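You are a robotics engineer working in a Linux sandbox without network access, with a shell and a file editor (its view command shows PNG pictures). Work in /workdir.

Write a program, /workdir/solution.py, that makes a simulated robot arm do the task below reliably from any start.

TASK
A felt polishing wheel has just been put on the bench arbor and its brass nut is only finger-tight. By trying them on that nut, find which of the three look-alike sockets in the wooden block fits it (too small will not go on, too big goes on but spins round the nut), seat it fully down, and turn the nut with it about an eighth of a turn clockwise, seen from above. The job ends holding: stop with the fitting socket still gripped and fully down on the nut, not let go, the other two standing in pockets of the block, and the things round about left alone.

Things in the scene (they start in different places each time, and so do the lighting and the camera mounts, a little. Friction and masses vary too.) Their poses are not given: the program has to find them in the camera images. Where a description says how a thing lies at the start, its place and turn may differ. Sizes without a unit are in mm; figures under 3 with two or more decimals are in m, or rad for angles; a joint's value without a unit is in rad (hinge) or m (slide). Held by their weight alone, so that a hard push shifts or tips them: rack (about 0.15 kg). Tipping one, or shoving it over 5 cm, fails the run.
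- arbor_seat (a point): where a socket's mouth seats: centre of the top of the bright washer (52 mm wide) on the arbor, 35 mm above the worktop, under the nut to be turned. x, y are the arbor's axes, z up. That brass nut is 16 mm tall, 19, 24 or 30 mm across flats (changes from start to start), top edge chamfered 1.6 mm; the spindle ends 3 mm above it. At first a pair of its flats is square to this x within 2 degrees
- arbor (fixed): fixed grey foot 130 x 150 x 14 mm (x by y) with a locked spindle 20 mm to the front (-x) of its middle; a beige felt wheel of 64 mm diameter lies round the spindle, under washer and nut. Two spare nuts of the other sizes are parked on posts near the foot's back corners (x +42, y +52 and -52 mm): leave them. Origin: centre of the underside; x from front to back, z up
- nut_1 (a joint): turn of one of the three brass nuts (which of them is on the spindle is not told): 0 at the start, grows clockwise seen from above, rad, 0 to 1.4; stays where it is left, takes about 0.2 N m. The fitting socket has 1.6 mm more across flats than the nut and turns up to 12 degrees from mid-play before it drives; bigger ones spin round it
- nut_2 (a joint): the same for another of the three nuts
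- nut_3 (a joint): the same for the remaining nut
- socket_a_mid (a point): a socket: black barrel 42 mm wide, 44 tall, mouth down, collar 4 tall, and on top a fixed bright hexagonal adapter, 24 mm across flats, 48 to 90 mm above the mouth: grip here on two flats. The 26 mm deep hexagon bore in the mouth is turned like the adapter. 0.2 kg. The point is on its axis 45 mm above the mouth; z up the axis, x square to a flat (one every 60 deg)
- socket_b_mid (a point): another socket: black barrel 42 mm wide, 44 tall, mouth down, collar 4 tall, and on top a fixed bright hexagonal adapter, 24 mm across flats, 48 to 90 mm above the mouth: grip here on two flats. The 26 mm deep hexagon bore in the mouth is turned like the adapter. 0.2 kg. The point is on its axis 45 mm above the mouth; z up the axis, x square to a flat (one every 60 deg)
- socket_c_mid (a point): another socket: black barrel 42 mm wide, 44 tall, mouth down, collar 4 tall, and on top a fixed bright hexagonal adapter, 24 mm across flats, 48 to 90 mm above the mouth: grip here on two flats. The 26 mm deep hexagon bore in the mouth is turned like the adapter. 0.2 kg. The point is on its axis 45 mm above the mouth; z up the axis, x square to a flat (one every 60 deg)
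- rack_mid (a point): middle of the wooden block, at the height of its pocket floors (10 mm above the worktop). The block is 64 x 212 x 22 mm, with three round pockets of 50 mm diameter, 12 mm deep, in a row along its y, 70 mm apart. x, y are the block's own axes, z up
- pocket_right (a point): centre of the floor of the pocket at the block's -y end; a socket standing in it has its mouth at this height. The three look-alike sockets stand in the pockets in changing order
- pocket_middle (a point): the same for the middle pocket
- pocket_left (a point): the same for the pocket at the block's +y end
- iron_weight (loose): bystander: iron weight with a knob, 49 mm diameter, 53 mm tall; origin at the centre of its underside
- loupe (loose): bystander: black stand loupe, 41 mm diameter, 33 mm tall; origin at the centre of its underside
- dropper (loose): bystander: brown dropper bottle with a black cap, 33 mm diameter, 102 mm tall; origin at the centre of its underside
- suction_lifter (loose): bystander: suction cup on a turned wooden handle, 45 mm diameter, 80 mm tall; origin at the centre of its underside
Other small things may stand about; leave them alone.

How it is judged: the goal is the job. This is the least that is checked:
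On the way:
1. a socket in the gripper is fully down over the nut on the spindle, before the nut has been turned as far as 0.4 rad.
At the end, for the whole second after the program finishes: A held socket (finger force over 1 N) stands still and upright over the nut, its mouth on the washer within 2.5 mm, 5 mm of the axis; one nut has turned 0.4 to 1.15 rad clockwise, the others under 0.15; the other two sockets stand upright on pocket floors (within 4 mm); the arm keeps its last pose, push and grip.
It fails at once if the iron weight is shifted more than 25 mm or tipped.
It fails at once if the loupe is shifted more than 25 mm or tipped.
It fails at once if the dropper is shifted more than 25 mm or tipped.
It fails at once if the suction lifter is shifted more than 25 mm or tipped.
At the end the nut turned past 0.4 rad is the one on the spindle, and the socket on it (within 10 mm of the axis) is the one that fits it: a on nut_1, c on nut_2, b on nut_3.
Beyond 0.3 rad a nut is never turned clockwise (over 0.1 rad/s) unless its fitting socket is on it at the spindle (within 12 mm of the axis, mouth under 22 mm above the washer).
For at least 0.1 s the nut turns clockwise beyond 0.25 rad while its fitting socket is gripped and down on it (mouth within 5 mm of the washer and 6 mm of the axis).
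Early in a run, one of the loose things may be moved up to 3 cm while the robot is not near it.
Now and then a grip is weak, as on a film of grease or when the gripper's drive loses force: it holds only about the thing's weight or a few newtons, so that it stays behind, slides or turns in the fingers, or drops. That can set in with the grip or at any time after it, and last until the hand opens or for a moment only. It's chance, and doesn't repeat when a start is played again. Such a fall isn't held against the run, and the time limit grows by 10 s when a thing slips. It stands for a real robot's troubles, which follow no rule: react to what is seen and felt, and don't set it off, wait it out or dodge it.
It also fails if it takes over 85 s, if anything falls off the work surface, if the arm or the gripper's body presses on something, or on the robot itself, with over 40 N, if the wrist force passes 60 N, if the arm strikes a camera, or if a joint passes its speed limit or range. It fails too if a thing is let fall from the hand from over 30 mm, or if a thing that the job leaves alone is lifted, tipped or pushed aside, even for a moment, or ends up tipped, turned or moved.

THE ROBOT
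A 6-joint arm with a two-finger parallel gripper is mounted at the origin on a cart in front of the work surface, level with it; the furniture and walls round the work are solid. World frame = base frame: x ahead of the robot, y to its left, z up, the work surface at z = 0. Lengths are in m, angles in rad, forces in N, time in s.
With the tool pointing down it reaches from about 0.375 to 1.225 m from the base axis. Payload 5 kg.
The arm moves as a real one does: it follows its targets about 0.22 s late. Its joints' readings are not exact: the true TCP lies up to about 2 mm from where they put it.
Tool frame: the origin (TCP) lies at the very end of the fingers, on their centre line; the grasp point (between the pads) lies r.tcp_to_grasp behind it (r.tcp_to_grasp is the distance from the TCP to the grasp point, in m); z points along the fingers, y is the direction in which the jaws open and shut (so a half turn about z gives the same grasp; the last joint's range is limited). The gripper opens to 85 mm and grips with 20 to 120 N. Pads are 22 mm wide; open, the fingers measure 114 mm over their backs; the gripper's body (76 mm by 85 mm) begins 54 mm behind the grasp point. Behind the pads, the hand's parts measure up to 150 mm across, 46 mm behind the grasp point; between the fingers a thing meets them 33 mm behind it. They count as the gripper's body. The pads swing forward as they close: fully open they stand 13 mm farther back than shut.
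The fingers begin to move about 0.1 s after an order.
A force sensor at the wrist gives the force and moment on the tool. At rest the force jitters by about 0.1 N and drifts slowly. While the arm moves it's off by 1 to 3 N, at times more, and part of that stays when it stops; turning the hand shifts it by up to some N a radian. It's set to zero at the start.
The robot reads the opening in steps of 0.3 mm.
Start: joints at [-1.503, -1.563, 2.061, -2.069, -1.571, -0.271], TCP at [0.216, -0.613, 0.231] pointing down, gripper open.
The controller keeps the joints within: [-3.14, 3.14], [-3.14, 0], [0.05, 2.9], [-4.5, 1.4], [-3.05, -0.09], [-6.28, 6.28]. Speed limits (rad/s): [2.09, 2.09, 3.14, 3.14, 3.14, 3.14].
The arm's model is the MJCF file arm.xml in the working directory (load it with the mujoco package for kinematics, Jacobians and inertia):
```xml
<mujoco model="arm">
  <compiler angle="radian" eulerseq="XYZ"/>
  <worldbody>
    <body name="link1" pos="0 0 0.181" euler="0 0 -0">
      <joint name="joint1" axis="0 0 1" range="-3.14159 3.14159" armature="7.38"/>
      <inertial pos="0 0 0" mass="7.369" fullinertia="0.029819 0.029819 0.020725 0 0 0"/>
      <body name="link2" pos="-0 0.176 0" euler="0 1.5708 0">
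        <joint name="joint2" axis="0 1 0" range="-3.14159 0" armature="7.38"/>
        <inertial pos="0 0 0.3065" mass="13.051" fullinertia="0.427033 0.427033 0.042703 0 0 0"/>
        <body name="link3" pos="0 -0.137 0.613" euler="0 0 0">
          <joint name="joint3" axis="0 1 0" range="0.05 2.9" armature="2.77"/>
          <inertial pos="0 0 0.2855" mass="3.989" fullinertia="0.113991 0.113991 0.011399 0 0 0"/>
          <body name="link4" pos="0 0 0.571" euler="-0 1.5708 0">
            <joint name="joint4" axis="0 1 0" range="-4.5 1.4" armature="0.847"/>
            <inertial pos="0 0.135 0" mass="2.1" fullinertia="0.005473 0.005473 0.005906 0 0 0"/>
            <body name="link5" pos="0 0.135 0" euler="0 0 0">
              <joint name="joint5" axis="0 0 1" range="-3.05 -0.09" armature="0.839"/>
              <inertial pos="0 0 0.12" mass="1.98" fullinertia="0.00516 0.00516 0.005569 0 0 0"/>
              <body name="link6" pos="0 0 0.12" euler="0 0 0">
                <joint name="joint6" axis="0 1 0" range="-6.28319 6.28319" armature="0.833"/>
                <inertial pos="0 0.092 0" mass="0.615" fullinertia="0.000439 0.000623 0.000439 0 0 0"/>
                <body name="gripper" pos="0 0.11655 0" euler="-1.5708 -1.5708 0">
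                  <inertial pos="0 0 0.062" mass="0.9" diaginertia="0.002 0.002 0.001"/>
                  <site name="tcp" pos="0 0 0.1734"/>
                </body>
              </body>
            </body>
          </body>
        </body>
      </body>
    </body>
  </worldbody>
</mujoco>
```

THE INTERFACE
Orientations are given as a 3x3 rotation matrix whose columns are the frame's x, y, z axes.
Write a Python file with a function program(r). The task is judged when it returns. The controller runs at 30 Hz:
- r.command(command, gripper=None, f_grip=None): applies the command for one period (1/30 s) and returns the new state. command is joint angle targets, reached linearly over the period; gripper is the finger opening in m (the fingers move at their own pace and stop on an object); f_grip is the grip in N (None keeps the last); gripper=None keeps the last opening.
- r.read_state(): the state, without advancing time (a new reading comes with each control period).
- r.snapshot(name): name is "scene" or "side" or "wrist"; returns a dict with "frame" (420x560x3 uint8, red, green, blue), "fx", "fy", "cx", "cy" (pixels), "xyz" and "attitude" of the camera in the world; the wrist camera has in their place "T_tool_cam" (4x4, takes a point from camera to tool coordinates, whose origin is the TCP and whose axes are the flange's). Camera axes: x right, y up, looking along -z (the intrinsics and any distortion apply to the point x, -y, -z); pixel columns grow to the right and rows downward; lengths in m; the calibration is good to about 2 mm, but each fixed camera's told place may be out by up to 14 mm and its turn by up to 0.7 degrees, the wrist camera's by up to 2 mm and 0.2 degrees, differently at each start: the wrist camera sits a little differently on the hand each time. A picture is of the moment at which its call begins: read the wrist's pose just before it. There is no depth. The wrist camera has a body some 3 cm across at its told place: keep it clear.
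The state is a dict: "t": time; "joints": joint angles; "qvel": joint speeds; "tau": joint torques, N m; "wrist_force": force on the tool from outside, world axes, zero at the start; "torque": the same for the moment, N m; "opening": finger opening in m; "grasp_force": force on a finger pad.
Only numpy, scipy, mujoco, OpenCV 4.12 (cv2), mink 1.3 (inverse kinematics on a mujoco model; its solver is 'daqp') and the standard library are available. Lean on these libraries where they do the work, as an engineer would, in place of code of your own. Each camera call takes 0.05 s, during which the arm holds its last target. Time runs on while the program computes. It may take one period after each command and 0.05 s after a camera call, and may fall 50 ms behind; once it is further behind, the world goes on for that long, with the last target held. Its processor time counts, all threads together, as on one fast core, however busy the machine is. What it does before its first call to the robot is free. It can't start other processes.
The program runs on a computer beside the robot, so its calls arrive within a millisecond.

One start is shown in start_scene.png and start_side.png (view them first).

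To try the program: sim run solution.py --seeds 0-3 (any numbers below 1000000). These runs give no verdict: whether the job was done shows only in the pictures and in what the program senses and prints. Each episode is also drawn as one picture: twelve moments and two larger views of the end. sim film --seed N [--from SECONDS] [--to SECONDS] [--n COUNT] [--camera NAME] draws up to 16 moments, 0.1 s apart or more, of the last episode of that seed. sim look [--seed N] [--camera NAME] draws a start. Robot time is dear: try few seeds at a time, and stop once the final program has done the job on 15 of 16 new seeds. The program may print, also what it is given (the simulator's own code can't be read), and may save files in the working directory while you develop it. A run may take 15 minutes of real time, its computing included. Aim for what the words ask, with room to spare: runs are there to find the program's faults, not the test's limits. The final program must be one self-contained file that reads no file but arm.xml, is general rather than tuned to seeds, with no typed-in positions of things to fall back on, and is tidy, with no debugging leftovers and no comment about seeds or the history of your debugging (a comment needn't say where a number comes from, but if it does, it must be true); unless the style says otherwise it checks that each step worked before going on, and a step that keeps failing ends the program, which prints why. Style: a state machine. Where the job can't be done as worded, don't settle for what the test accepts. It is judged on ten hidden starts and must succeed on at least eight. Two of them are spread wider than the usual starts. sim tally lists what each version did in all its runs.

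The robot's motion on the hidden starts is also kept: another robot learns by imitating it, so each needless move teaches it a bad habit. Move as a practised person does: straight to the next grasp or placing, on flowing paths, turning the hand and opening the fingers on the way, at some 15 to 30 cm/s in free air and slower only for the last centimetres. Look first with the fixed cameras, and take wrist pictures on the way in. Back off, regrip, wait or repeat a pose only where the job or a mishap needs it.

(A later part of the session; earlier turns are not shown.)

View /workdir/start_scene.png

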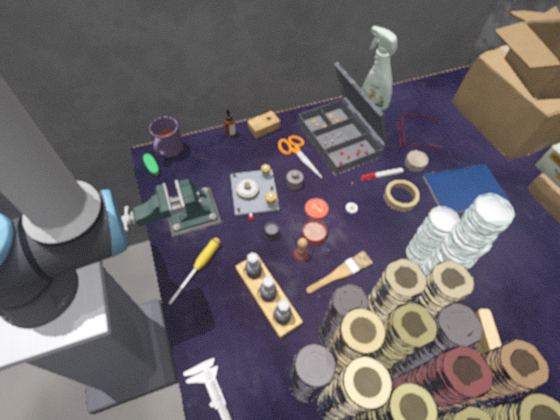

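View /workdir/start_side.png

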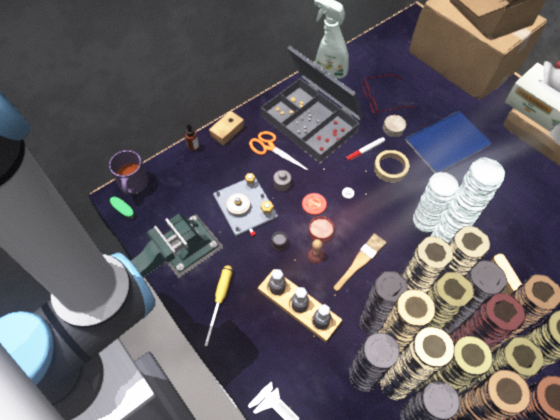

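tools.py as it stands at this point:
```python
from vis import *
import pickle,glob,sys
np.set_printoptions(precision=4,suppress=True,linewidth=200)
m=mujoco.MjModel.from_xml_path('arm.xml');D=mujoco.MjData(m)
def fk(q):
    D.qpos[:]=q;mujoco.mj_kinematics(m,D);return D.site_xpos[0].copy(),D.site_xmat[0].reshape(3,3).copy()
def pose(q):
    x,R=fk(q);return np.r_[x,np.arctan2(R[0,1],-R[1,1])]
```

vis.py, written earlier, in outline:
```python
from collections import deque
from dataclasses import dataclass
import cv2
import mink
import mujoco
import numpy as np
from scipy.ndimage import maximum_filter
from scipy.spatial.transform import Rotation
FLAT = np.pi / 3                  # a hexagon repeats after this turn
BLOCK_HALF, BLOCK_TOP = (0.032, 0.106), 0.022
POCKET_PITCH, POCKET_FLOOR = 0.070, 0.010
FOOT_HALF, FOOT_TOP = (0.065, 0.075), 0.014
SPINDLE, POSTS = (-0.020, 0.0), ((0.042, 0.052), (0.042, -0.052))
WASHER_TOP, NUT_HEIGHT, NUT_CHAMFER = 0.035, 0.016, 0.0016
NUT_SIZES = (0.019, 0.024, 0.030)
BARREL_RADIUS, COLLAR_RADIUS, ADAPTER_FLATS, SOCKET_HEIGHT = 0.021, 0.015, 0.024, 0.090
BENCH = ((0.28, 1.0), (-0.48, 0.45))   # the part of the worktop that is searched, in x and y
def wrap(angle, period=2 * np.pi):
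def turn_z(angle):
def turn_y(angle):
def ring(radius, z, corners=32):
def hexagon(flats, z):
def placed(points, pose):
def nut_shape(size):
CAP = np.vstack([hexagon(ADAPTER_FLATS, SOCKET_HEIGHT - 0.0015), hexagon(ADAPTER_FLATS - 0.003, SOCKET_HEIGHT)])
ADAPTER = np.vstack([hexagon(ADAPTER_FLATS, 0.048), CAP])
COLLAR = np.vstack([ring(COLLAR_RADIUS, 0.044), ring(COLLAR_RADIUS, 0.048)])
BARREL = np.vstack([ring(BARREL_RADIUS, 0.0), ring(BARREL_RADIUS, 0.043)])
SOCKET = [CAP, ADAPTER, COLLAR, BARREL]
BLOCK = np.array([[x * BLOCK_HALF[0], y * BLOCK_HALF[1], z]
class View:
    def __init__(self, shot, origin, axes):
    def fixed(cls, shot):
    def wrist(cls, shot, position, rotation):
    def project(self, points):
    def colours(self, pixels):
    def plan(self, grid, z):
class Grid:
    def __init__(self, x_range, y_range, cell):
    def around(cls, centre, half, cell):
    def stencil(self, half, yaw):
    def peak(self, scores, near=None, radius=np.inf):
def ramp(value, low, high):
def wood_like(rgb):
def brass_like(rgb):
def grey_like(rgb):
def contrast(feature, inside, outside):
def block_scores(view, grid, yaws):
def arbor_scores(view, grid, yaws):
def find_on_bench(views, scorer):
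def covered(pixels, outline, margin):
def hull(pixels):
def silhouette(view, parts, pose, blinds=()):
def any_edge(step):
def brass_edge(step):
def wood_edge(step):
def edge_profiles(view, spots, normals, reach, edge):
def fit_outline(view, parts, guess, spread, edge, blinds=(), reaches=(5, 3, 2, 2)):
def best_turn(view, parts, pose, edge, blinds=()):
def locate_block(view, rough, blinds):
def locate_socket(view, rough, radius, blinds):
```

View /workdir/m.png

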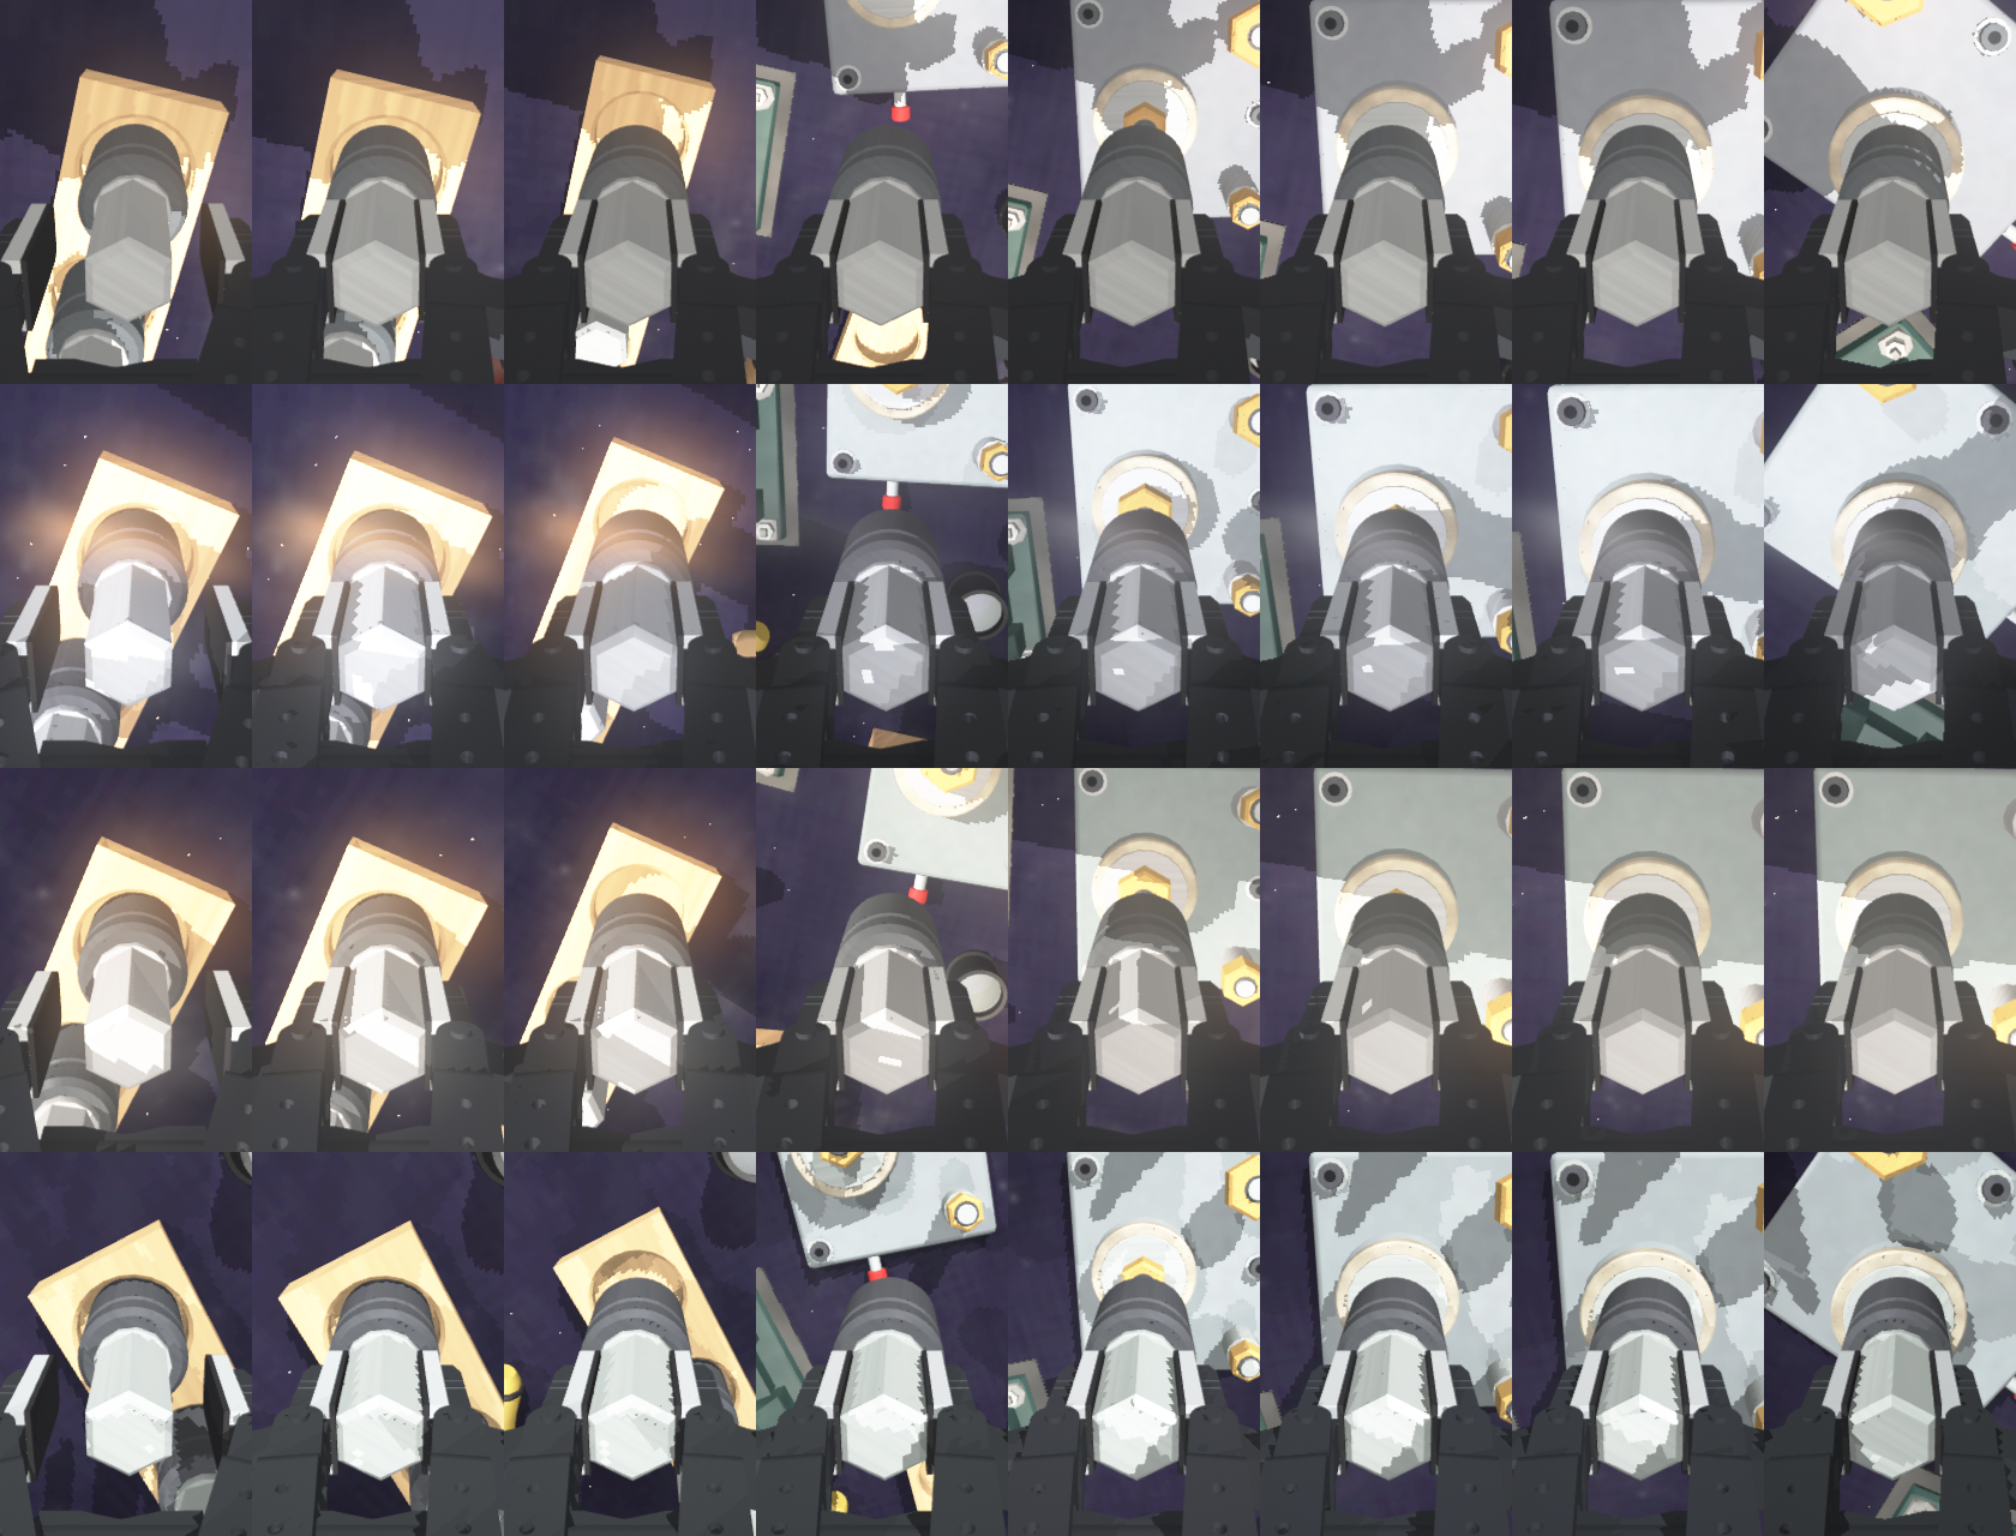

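```bash
cd /workdir; cat > an3.py <<'E'
from tools import *
import vis
DOWN=np.diag([1.,-1,-1])
def box(x,y,z): return np.array([[a,b,c] for a in x for b in y for c in z])
def blinds(v,w):
    tip=.013*(w/.085)**2;out=[]
    for s in(-1,1):
        out+=[box((-.011,.011),(s*w/2,s*(w/2+.007)),(tip,tip+.04)),box((-.018,.018),(s*(w/2+.003),s*.08),(tip+.032,.08))]
    out.append(box((-.03,.03),(-.04,.04),(.073,.09)))
    return [v.project(b)[hull(v.project(b))] for b in out]
T=[]
for f in ('0.43661','0.43624','0.41347','0.39895'):
    L=pickle.load(open(f'd/r_{f}.pkl','rb'));print(f)
    for i,(n,s,sh) in enumerate(L['pics'][4:]):
        v=View.wrist(sh,np.zeros(3),DOWN);B=blinds(v,s['opening'])
        g=[0,0,-.0527,np.pi/6,0]
        p,su=fit_outline(v,SOCKET,g,[.003,.003,.004,1e-3,.03],any_edge,B)
        p2,su2=fit_outline(v,SOCKET,g,[.003,.003,.004,1e-3,1e-5],any_edge,B)
        print(i,(p*1000).round(1),round(su,2),(p2*1000).round(1),round(su2,2))
        if i in(0,5):
            im=cv2.resize(v.frame[...,::-1],None,fx=3,fy=3,interpolation=cv2.INTER_NEAREST)
            for q in v.project(placed(silhouette(v,SOCKET,p,B)[0],p)): cv2.circle(im,tuple(((q+.5)*3).astype(int).tolist()),1,(0,0,255),-1)
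            for b in B: cv2.polylines(im,[((b+.5)*3).astype(np.int32)],True,(0,255,0))
            T.append(im[540:,550:1050])
cv2.imwrite('m.png',np.vstack([np.hstack(T[::2]),np.hstack(T[1::2])]))
E
python an3.py
```

View /workdir/m.png

```text
0.43661
0 [ -0.9   0.  -55.4 523.6  -0.8] 0.74 [ -0.8  -0.  -55.2 523.6  -0. ] 0.73
1 [ -0.8   1.4 -53.5 523.6  -1.7] 0.81 [ -0.8   1.4 -53.2 523.6  -0. ] 0.81
2 [ -0.9   1.4 -53.6 523.6  -1.4] 0.81 [ -0.8   1.3 -53.3 523.6  -0. ] 0.81
3 [ -0.8   1.4 -53.4 523.6  -1. ] 0.73 [ -0.7   1.3 -53.2 523.6  -0. ] 0.76
4 [ -0.7   1.4 -53.1 523.6  -0.1] 0.77 [ -0.7   1.4 -53.1 523.6  -0. ] 0.77
5 [ -0.8   1.4 -53.4 523.6  -1.2] 0.81 [ -0.7   1.4 -53.1 523.6  -0. ] 0.81
6 [ -0.6   1.2 -52.8 523.6   1. ] 0.81 [ -0.7   1.2 -53.  523.6   0. ] 0.81
7 [ -0.2   1.3 -52.1 523.6  -0.7] 0.81 [ -0.1   1.3 -52.  523.6  -0. ] 0.81
0.43624
0 [ -0.8   0.1 -55.1 523.6  -0.5] 0.74 [ -0.8   0.1 -55.  523.6  -0. ] 0.75
1 [ -0.7  -0.1 -53.  523.6  -0.6] 0.72 [ -0.6  -0.1 -52.9 523.6  -0. ] 0.72
2 [ -0.9  -0.1 -53.5 523.6  -3.4] 0.73 [ -0.8  -0.2 -52.8 523.6  -0. ] 0.73
3 [ -0.8  -0.1 -53.7 523.6  -3.9] 0.66 [ -0.7  -0.2 -52.9 523.6  -0. ] 0.64
4 [ -0.7  -0.2 -53.  523.6  -1.4] 0.79 [ -0.6  -0.2 -52.8 523.6  -0. ] 0.78
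5 [ -0.6  -0.2 -52.9 523.6  -1.9] 0.81 [ -0.6  -0.2 -52.6 523.6  -0. ] 0.81
6 [ -0.7  -0.2 -52.9 523.6  -1.4] 0.81 [ -0.6  -0.2 -52.7 523.6  -0. ] 0.8
7 [ -0.5  -0.3 -52.7 523.6  -1.1] 0.8 [ -0.5  -0.3 -52.4 523.6  -0. ] 0.8
0.41347
0 [ -0.9   0.  -55.1 523.6   4.2] 0.73 [ -1.    0.1 -55.8 523.6   0. ] 0.75
1 [ -0.8  -0.3 -53.4 523.6   1.2] 0.7 [ -0.9  -0.3 -53.5 523.6   0. ] 0.69
2 [ -1.   -0.2 -54.  523.6  -0.4] 0.75 [ -1.   -0.2 -53.9 523.6  -0. ] 0.76
3 [ -0.8  -0.2 -54.  523.6  -2.9] 0.71 [ -0.7  -0.3 -53.3 523.6  -0. ] 0.73
4 [ -0.8  -0.3 -53.5 523.6   0.1] 0.8 [ -0.8  -0.3 -53.5 523.6   0. ] 0.79
5 [ -0.9  -0.3 -53.6 523.6  -1.2] 0.8 [ -0.8  -0.3 -53.4 523.6  -0. ] 0.79
6 [ -0.9  -0.3 -53.7 523.6  -0.7] 0.81 [ -0.9  -0.3 -53.6 523.6  -0. ] 0.81
0.39895
0 [ -0.8  -0.1 -54.2 523.6   1. ] 0.61 [ -0.8  -0.1 -54.3 523.6   0. ] 0.61
1 [ -1.    0.1 -52.2 523.6   3.8] 0.68 [ -1.    0.2 -52.7 523.6   0. ] 0.65
2 [ -0.7   0.1 -51.9 523.6   1.5] 0.69 [ -0.7   0.2 -52.2 523.6   0. ] 0.7
3 [ -0.6   0.2 -52.3 523.6  -1.6] 0.71 [ -0.6   0.1 -52.  523.6  -0. ] 0.72
4 [ -0.5   0.2 -52.  523.6  -0.6] 0.67 [ -0.5   0.1 -51.9 523.6  -0. ] 0.67
5 [ -0.5   0.2 -52.  523.6  -0.6] 0.73 [ -0.5   0.1 -51.9 523.6  -0. ] 0.73
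6 [ -0.5   0.1 -51.7 523.6   0.1] 0.73 [ -0.5   0.1 -51.8 523.6   0. ] 0.73
7 [ -0.1  -0.1 -50.8 523.6   2.4] 0.73 [ -0.2  -0.  -51.2 523.6   0. ] 0.73
```

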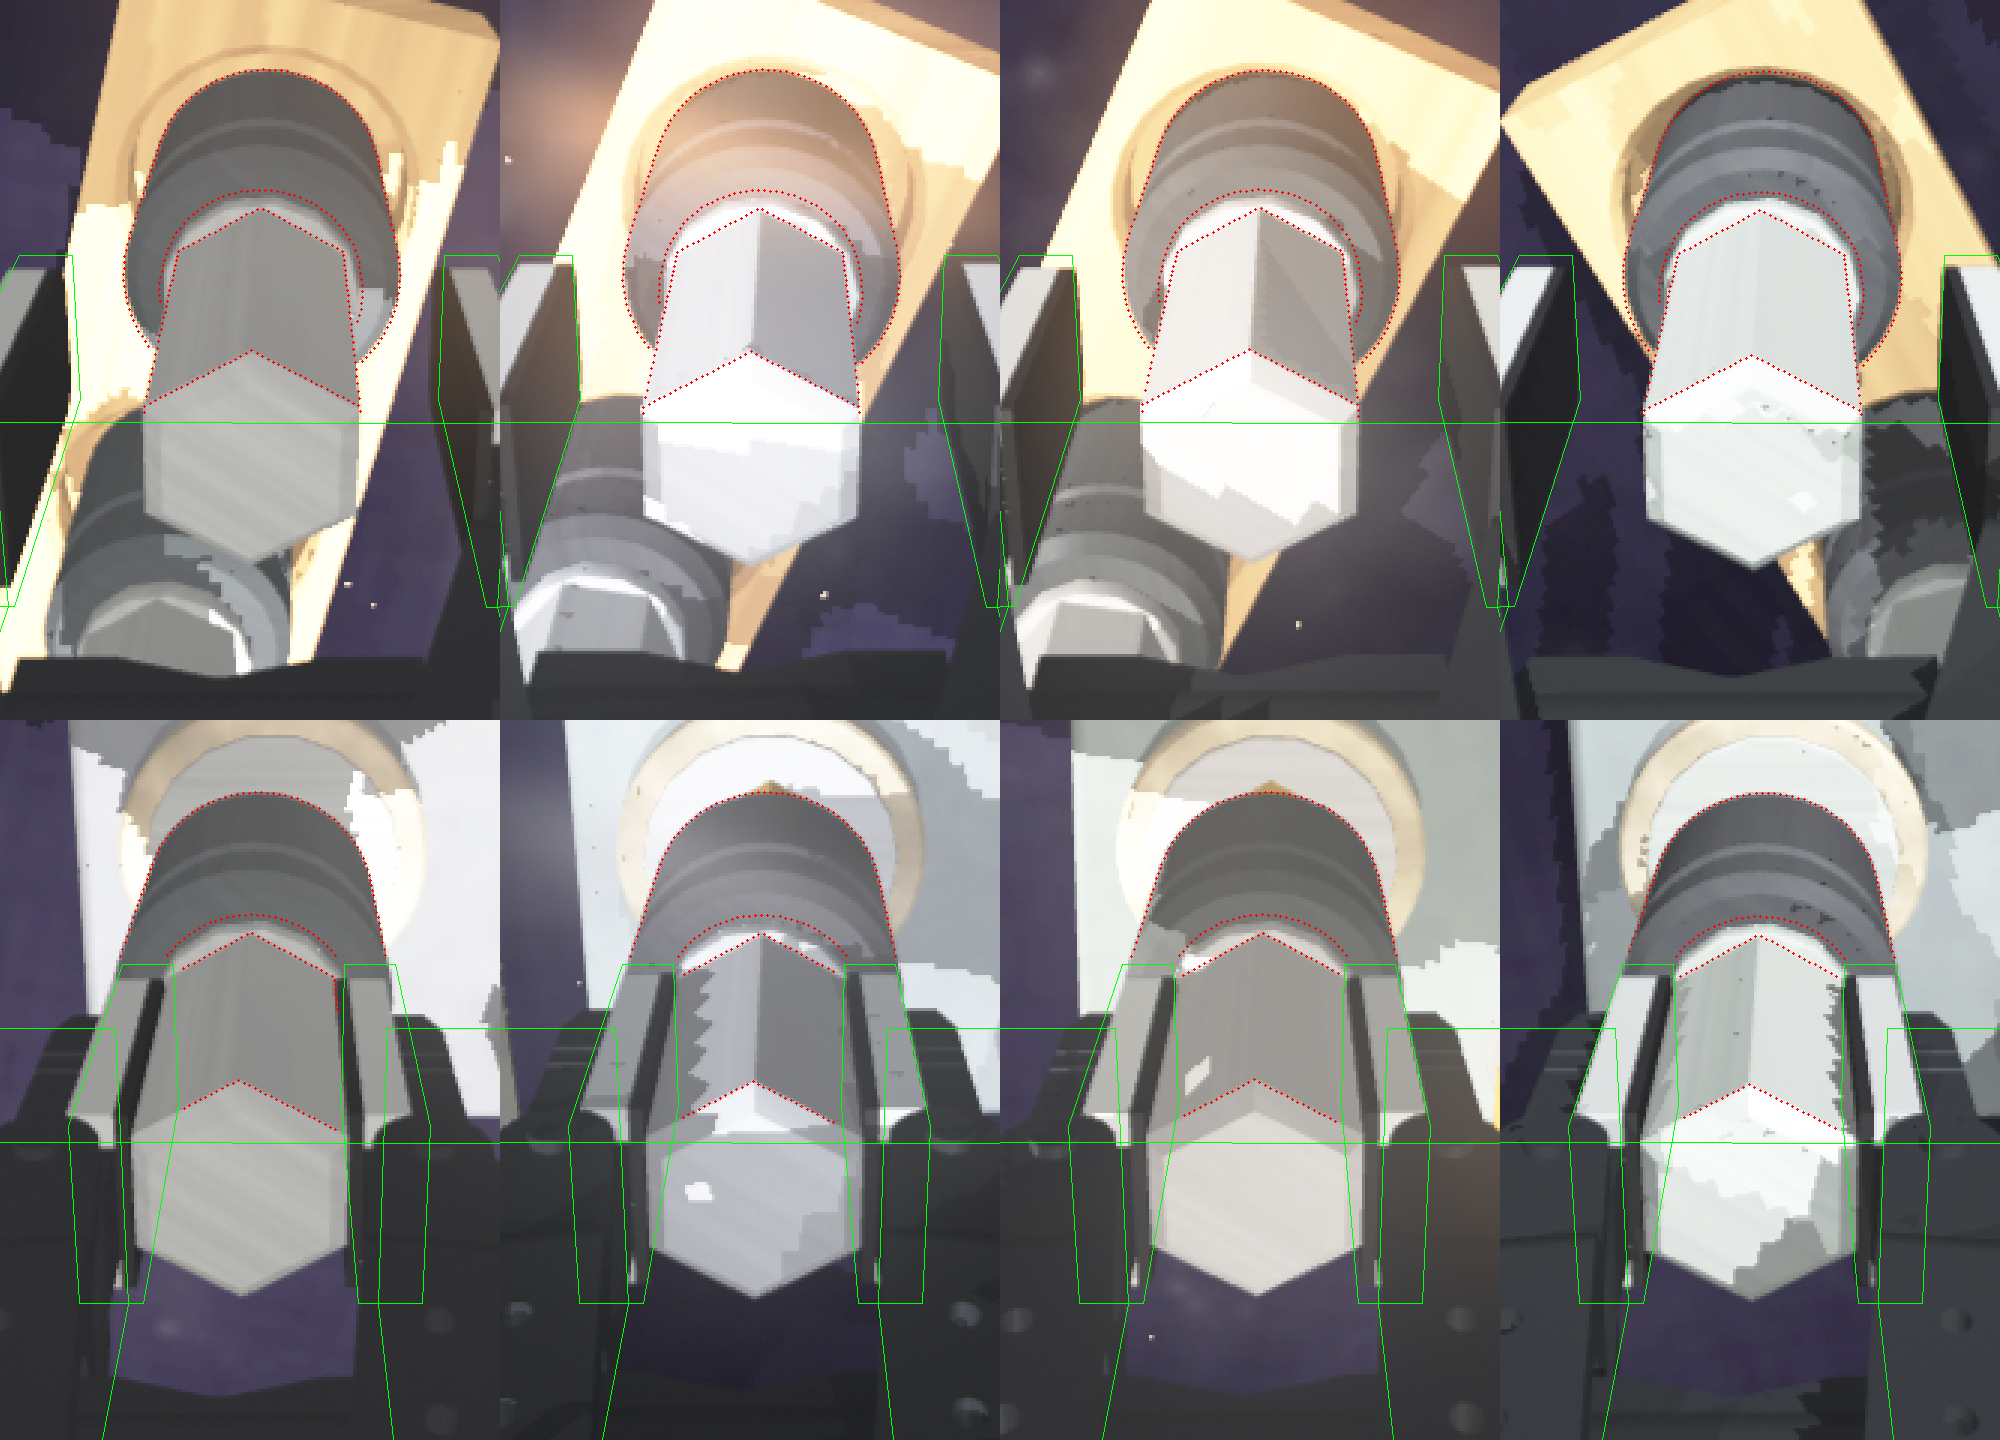

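```bash
cd /workdir; python - <<'E'
s=open('an3.py').read()
s=s.replace("box((-.03,.03),(-.04,.04),(.073,.09))","box((-.03,.012),(-.04,.04),(.075,.09))")
s=s.replace("T=[]","T=[]\nSOCKET=[CAP,ADAPTER,ring(float(sys.argv[1]),.048),np.vstack([ring(.021-float(sys.argv[2]),0),ring(.021,float(sys.argv[2])+1e-5),ring(.021,.043)])]")
s=s.replace("        print(i,","        if i in(1,3,5):print(i,")
open('an3.py','w').write(s)
E
for a in ".0143 0" ".0148 0" ".0143 0.001"; do echo $a; python an3.py $a; done
```

View /workdir/m.png

```text
.0143 0
0.43661
1 [ -0.6   1.4 -52.9 523.6  -0.2] 0.96 [ -0.7   1.4 -52.9 523.6  -0. ] 0.96
3 [ -0.6   1.3 -52.8 523.6   0.3] 0.92 [ -0.5   1.3 -52.8 523.6   0. ] 0.92
5 [ -0.6   1.3 -52.6 523.6   0.7] 0.99 [ -0.6   1.3 -52.7 523.6   0. ] 0.99
0.43624
1 [ -0.3  -0.1 -52.1 523.6   1.2] 0.85 [ -0.3  -0.1 -52.2 523.6   0. ] 0.85
3 [ -0.4  -0.3 -52.1 523.6   1.1] 0.88 [ -0.4  -0.2 -52.1 523.6   0. ] 0.88
5 [ -0.4  -0.2 -52.2 523.6  -0.1] 0.97 [ -0.4  -0.2 -52.2 523.6  -0. ] 0.97
0.41347
1 [ -0.6  -0.3 -52.6 523.6   3.1] 0.81 [ -0.6  -0.3 -52.8 523.6   0. ] 0.81
3 [ -0.4  -0.3 -52.5 523.6   0.9] 0.86 [ -0.4  -0.3 -52.6 523.6   0. ] 0.85
5 [ -0.6  -0.4 -52.8 523.6   0.6] 0.98 [ -0.6  -0.3 -52.8 523.6   0. ] 0.98
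0.39895
1 [ -0.1   0.2 -51.7 523.6  -3.4] 0.79 [ -0.2   0.2 -51.6 523.6  -0. ] 0.77
3 [ -0.5   0.2 -52.2 523.6  -2.2] 0.8 [ -0.5   0.1 -52.  523.6  -0. ] 0.78
5 [ -0.4   0.1 -51.9 523.6  -1. ] 0.81 [ -0.4   0.1 -51.8 523.6  -0. ] 0.82
.0148 0
0.43661
1 [ -0.6   1.4 -53.  523.6  -0.4] 0.89 [ -0.6   1.3 -52.9 523.6  -0. ] 0.89
3 [ -0.4   1.3 -52.6 523.6   0.4] 0.88 [ -0.4   1.3 -52.7 523.6   0. ] 0.87
5 [ -0.5   1.3 -52.5 523.6   1.1] 0.94 [ -0.5   1.3 -52.6 523.6   0. ] 0.93
0.43624
1 [ -0.4  -0.1 -52.1 523.6   1. ] 0.84 [ -0.4  -0.1 -52.2 523.6   0. ] 0.84
3 [ -0.5  -0.3 -52.2 523.6   0.9] 0.76 [ -0.5  -0.2 -52.3 523.6   0. ] 0.76
5 [ -0.5  -0.2 -52.3 523.6  -0.5] 0.86 [ -0.5  -0.2 -52.2 523.6  -0. ] 0.86
0.41347
1 [ -0.6  -0.3 -52.5 523.6   3.3] 0.78 [ -0.6  -0.3 -52.8 523.6   0. ] 0.78
3 [ -0.4  -0.3 -52.6 523.6   0.5] 0.78 [ -0.4  -0.3 -52.6 523.6   0. ] 0.78
5 [ -0.6  -0.4 -52.8 523.6   0.5] 0.87 [ -0.6  -0.3 -52.8 523.6   0. ] 0.87
0.39895
1 [ -0.2   0.2 -51.8 523.6  -2.6] 0.83 [ -0.2   0.2 -51.6 523.6  -0. ] 0.83
3 [ -0.4   0.2 -52.2 523.6  -2.2] 0.85 [ -0.4   0.1 -52.  523.6  -0. ] 0.84
5 [ -0.5   0.1 -52.  523.6  -1.1] 0.83 [ -0.4   0.1 -51.8 523.6  -0. ] 0.84
.0143 0.001
0.43661
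1 [ -0.5   1.4 -52.9 523.6  -2.8] 0.93 [ -0.4   1.3 -52.6 523.6  -0. ] 0.94
3 [ -0.4   1.4 -52.7 523.6  -1.3] 0.89 [ -0.4   1.3 -52.6 523.6  -0. ] 0.91
5 [ -0.4   1.4 -52.6 523.6  -1.4] 0.99 [ -0.4   1.3 -52.4 523.6  -0. ] 0.98
0.43624
1 [ -0.1  -0.1 -52.  523.6  -1.2] 0.85 [ -0.1  -0.1 -51.9 523.6  -0. ] 0.86
3 [ -0.2  -0.2 -52.  523.6  -0.8] 0.85 [ -0.2  -0.2 -52.  523.6  -0. ] 0.83
5 [ -0.2  -0.2 -52.1 523.6  -1.8] 0.97 [ -0.2  -0.2 -51.9 523.6  -0. ] 0.96
0.41347
1 [ -0.3  -0.3 -52.5 523.6   0.9] 0.82 [ -0.3  -0.3 -52.5 523.6   0. ] 0.83
3 [ -0.2  -0.2 -52.5 523.6  -1.3] 0.82 [ -0.2  -0.3 -52.4 523.6  -0. ] 0.83
5 [ -0.4  -0.3 -52.7 523.6  -1.5] 0.96 [ -0.4  -0.4 -52.6 523.6  -0. ] 0.96
0.39895
1 [ -0.1   0.2 -51.8 523.6  -3. ] 0.73 [ -0.3   0.2 -51.7 523.6  -0. ] 0.74
3 [ -0.2   0.2 -52.  523.6  -4.4] 0.81 [ -0.2   0.1 -51.6 523.6  -0. ] 0.78
5 [ -0.2   0.2 -51.9 523.6  -3.2] 0.83 [ -0.2   0.1 -51.5 523.6  -0. ] 0.84
```

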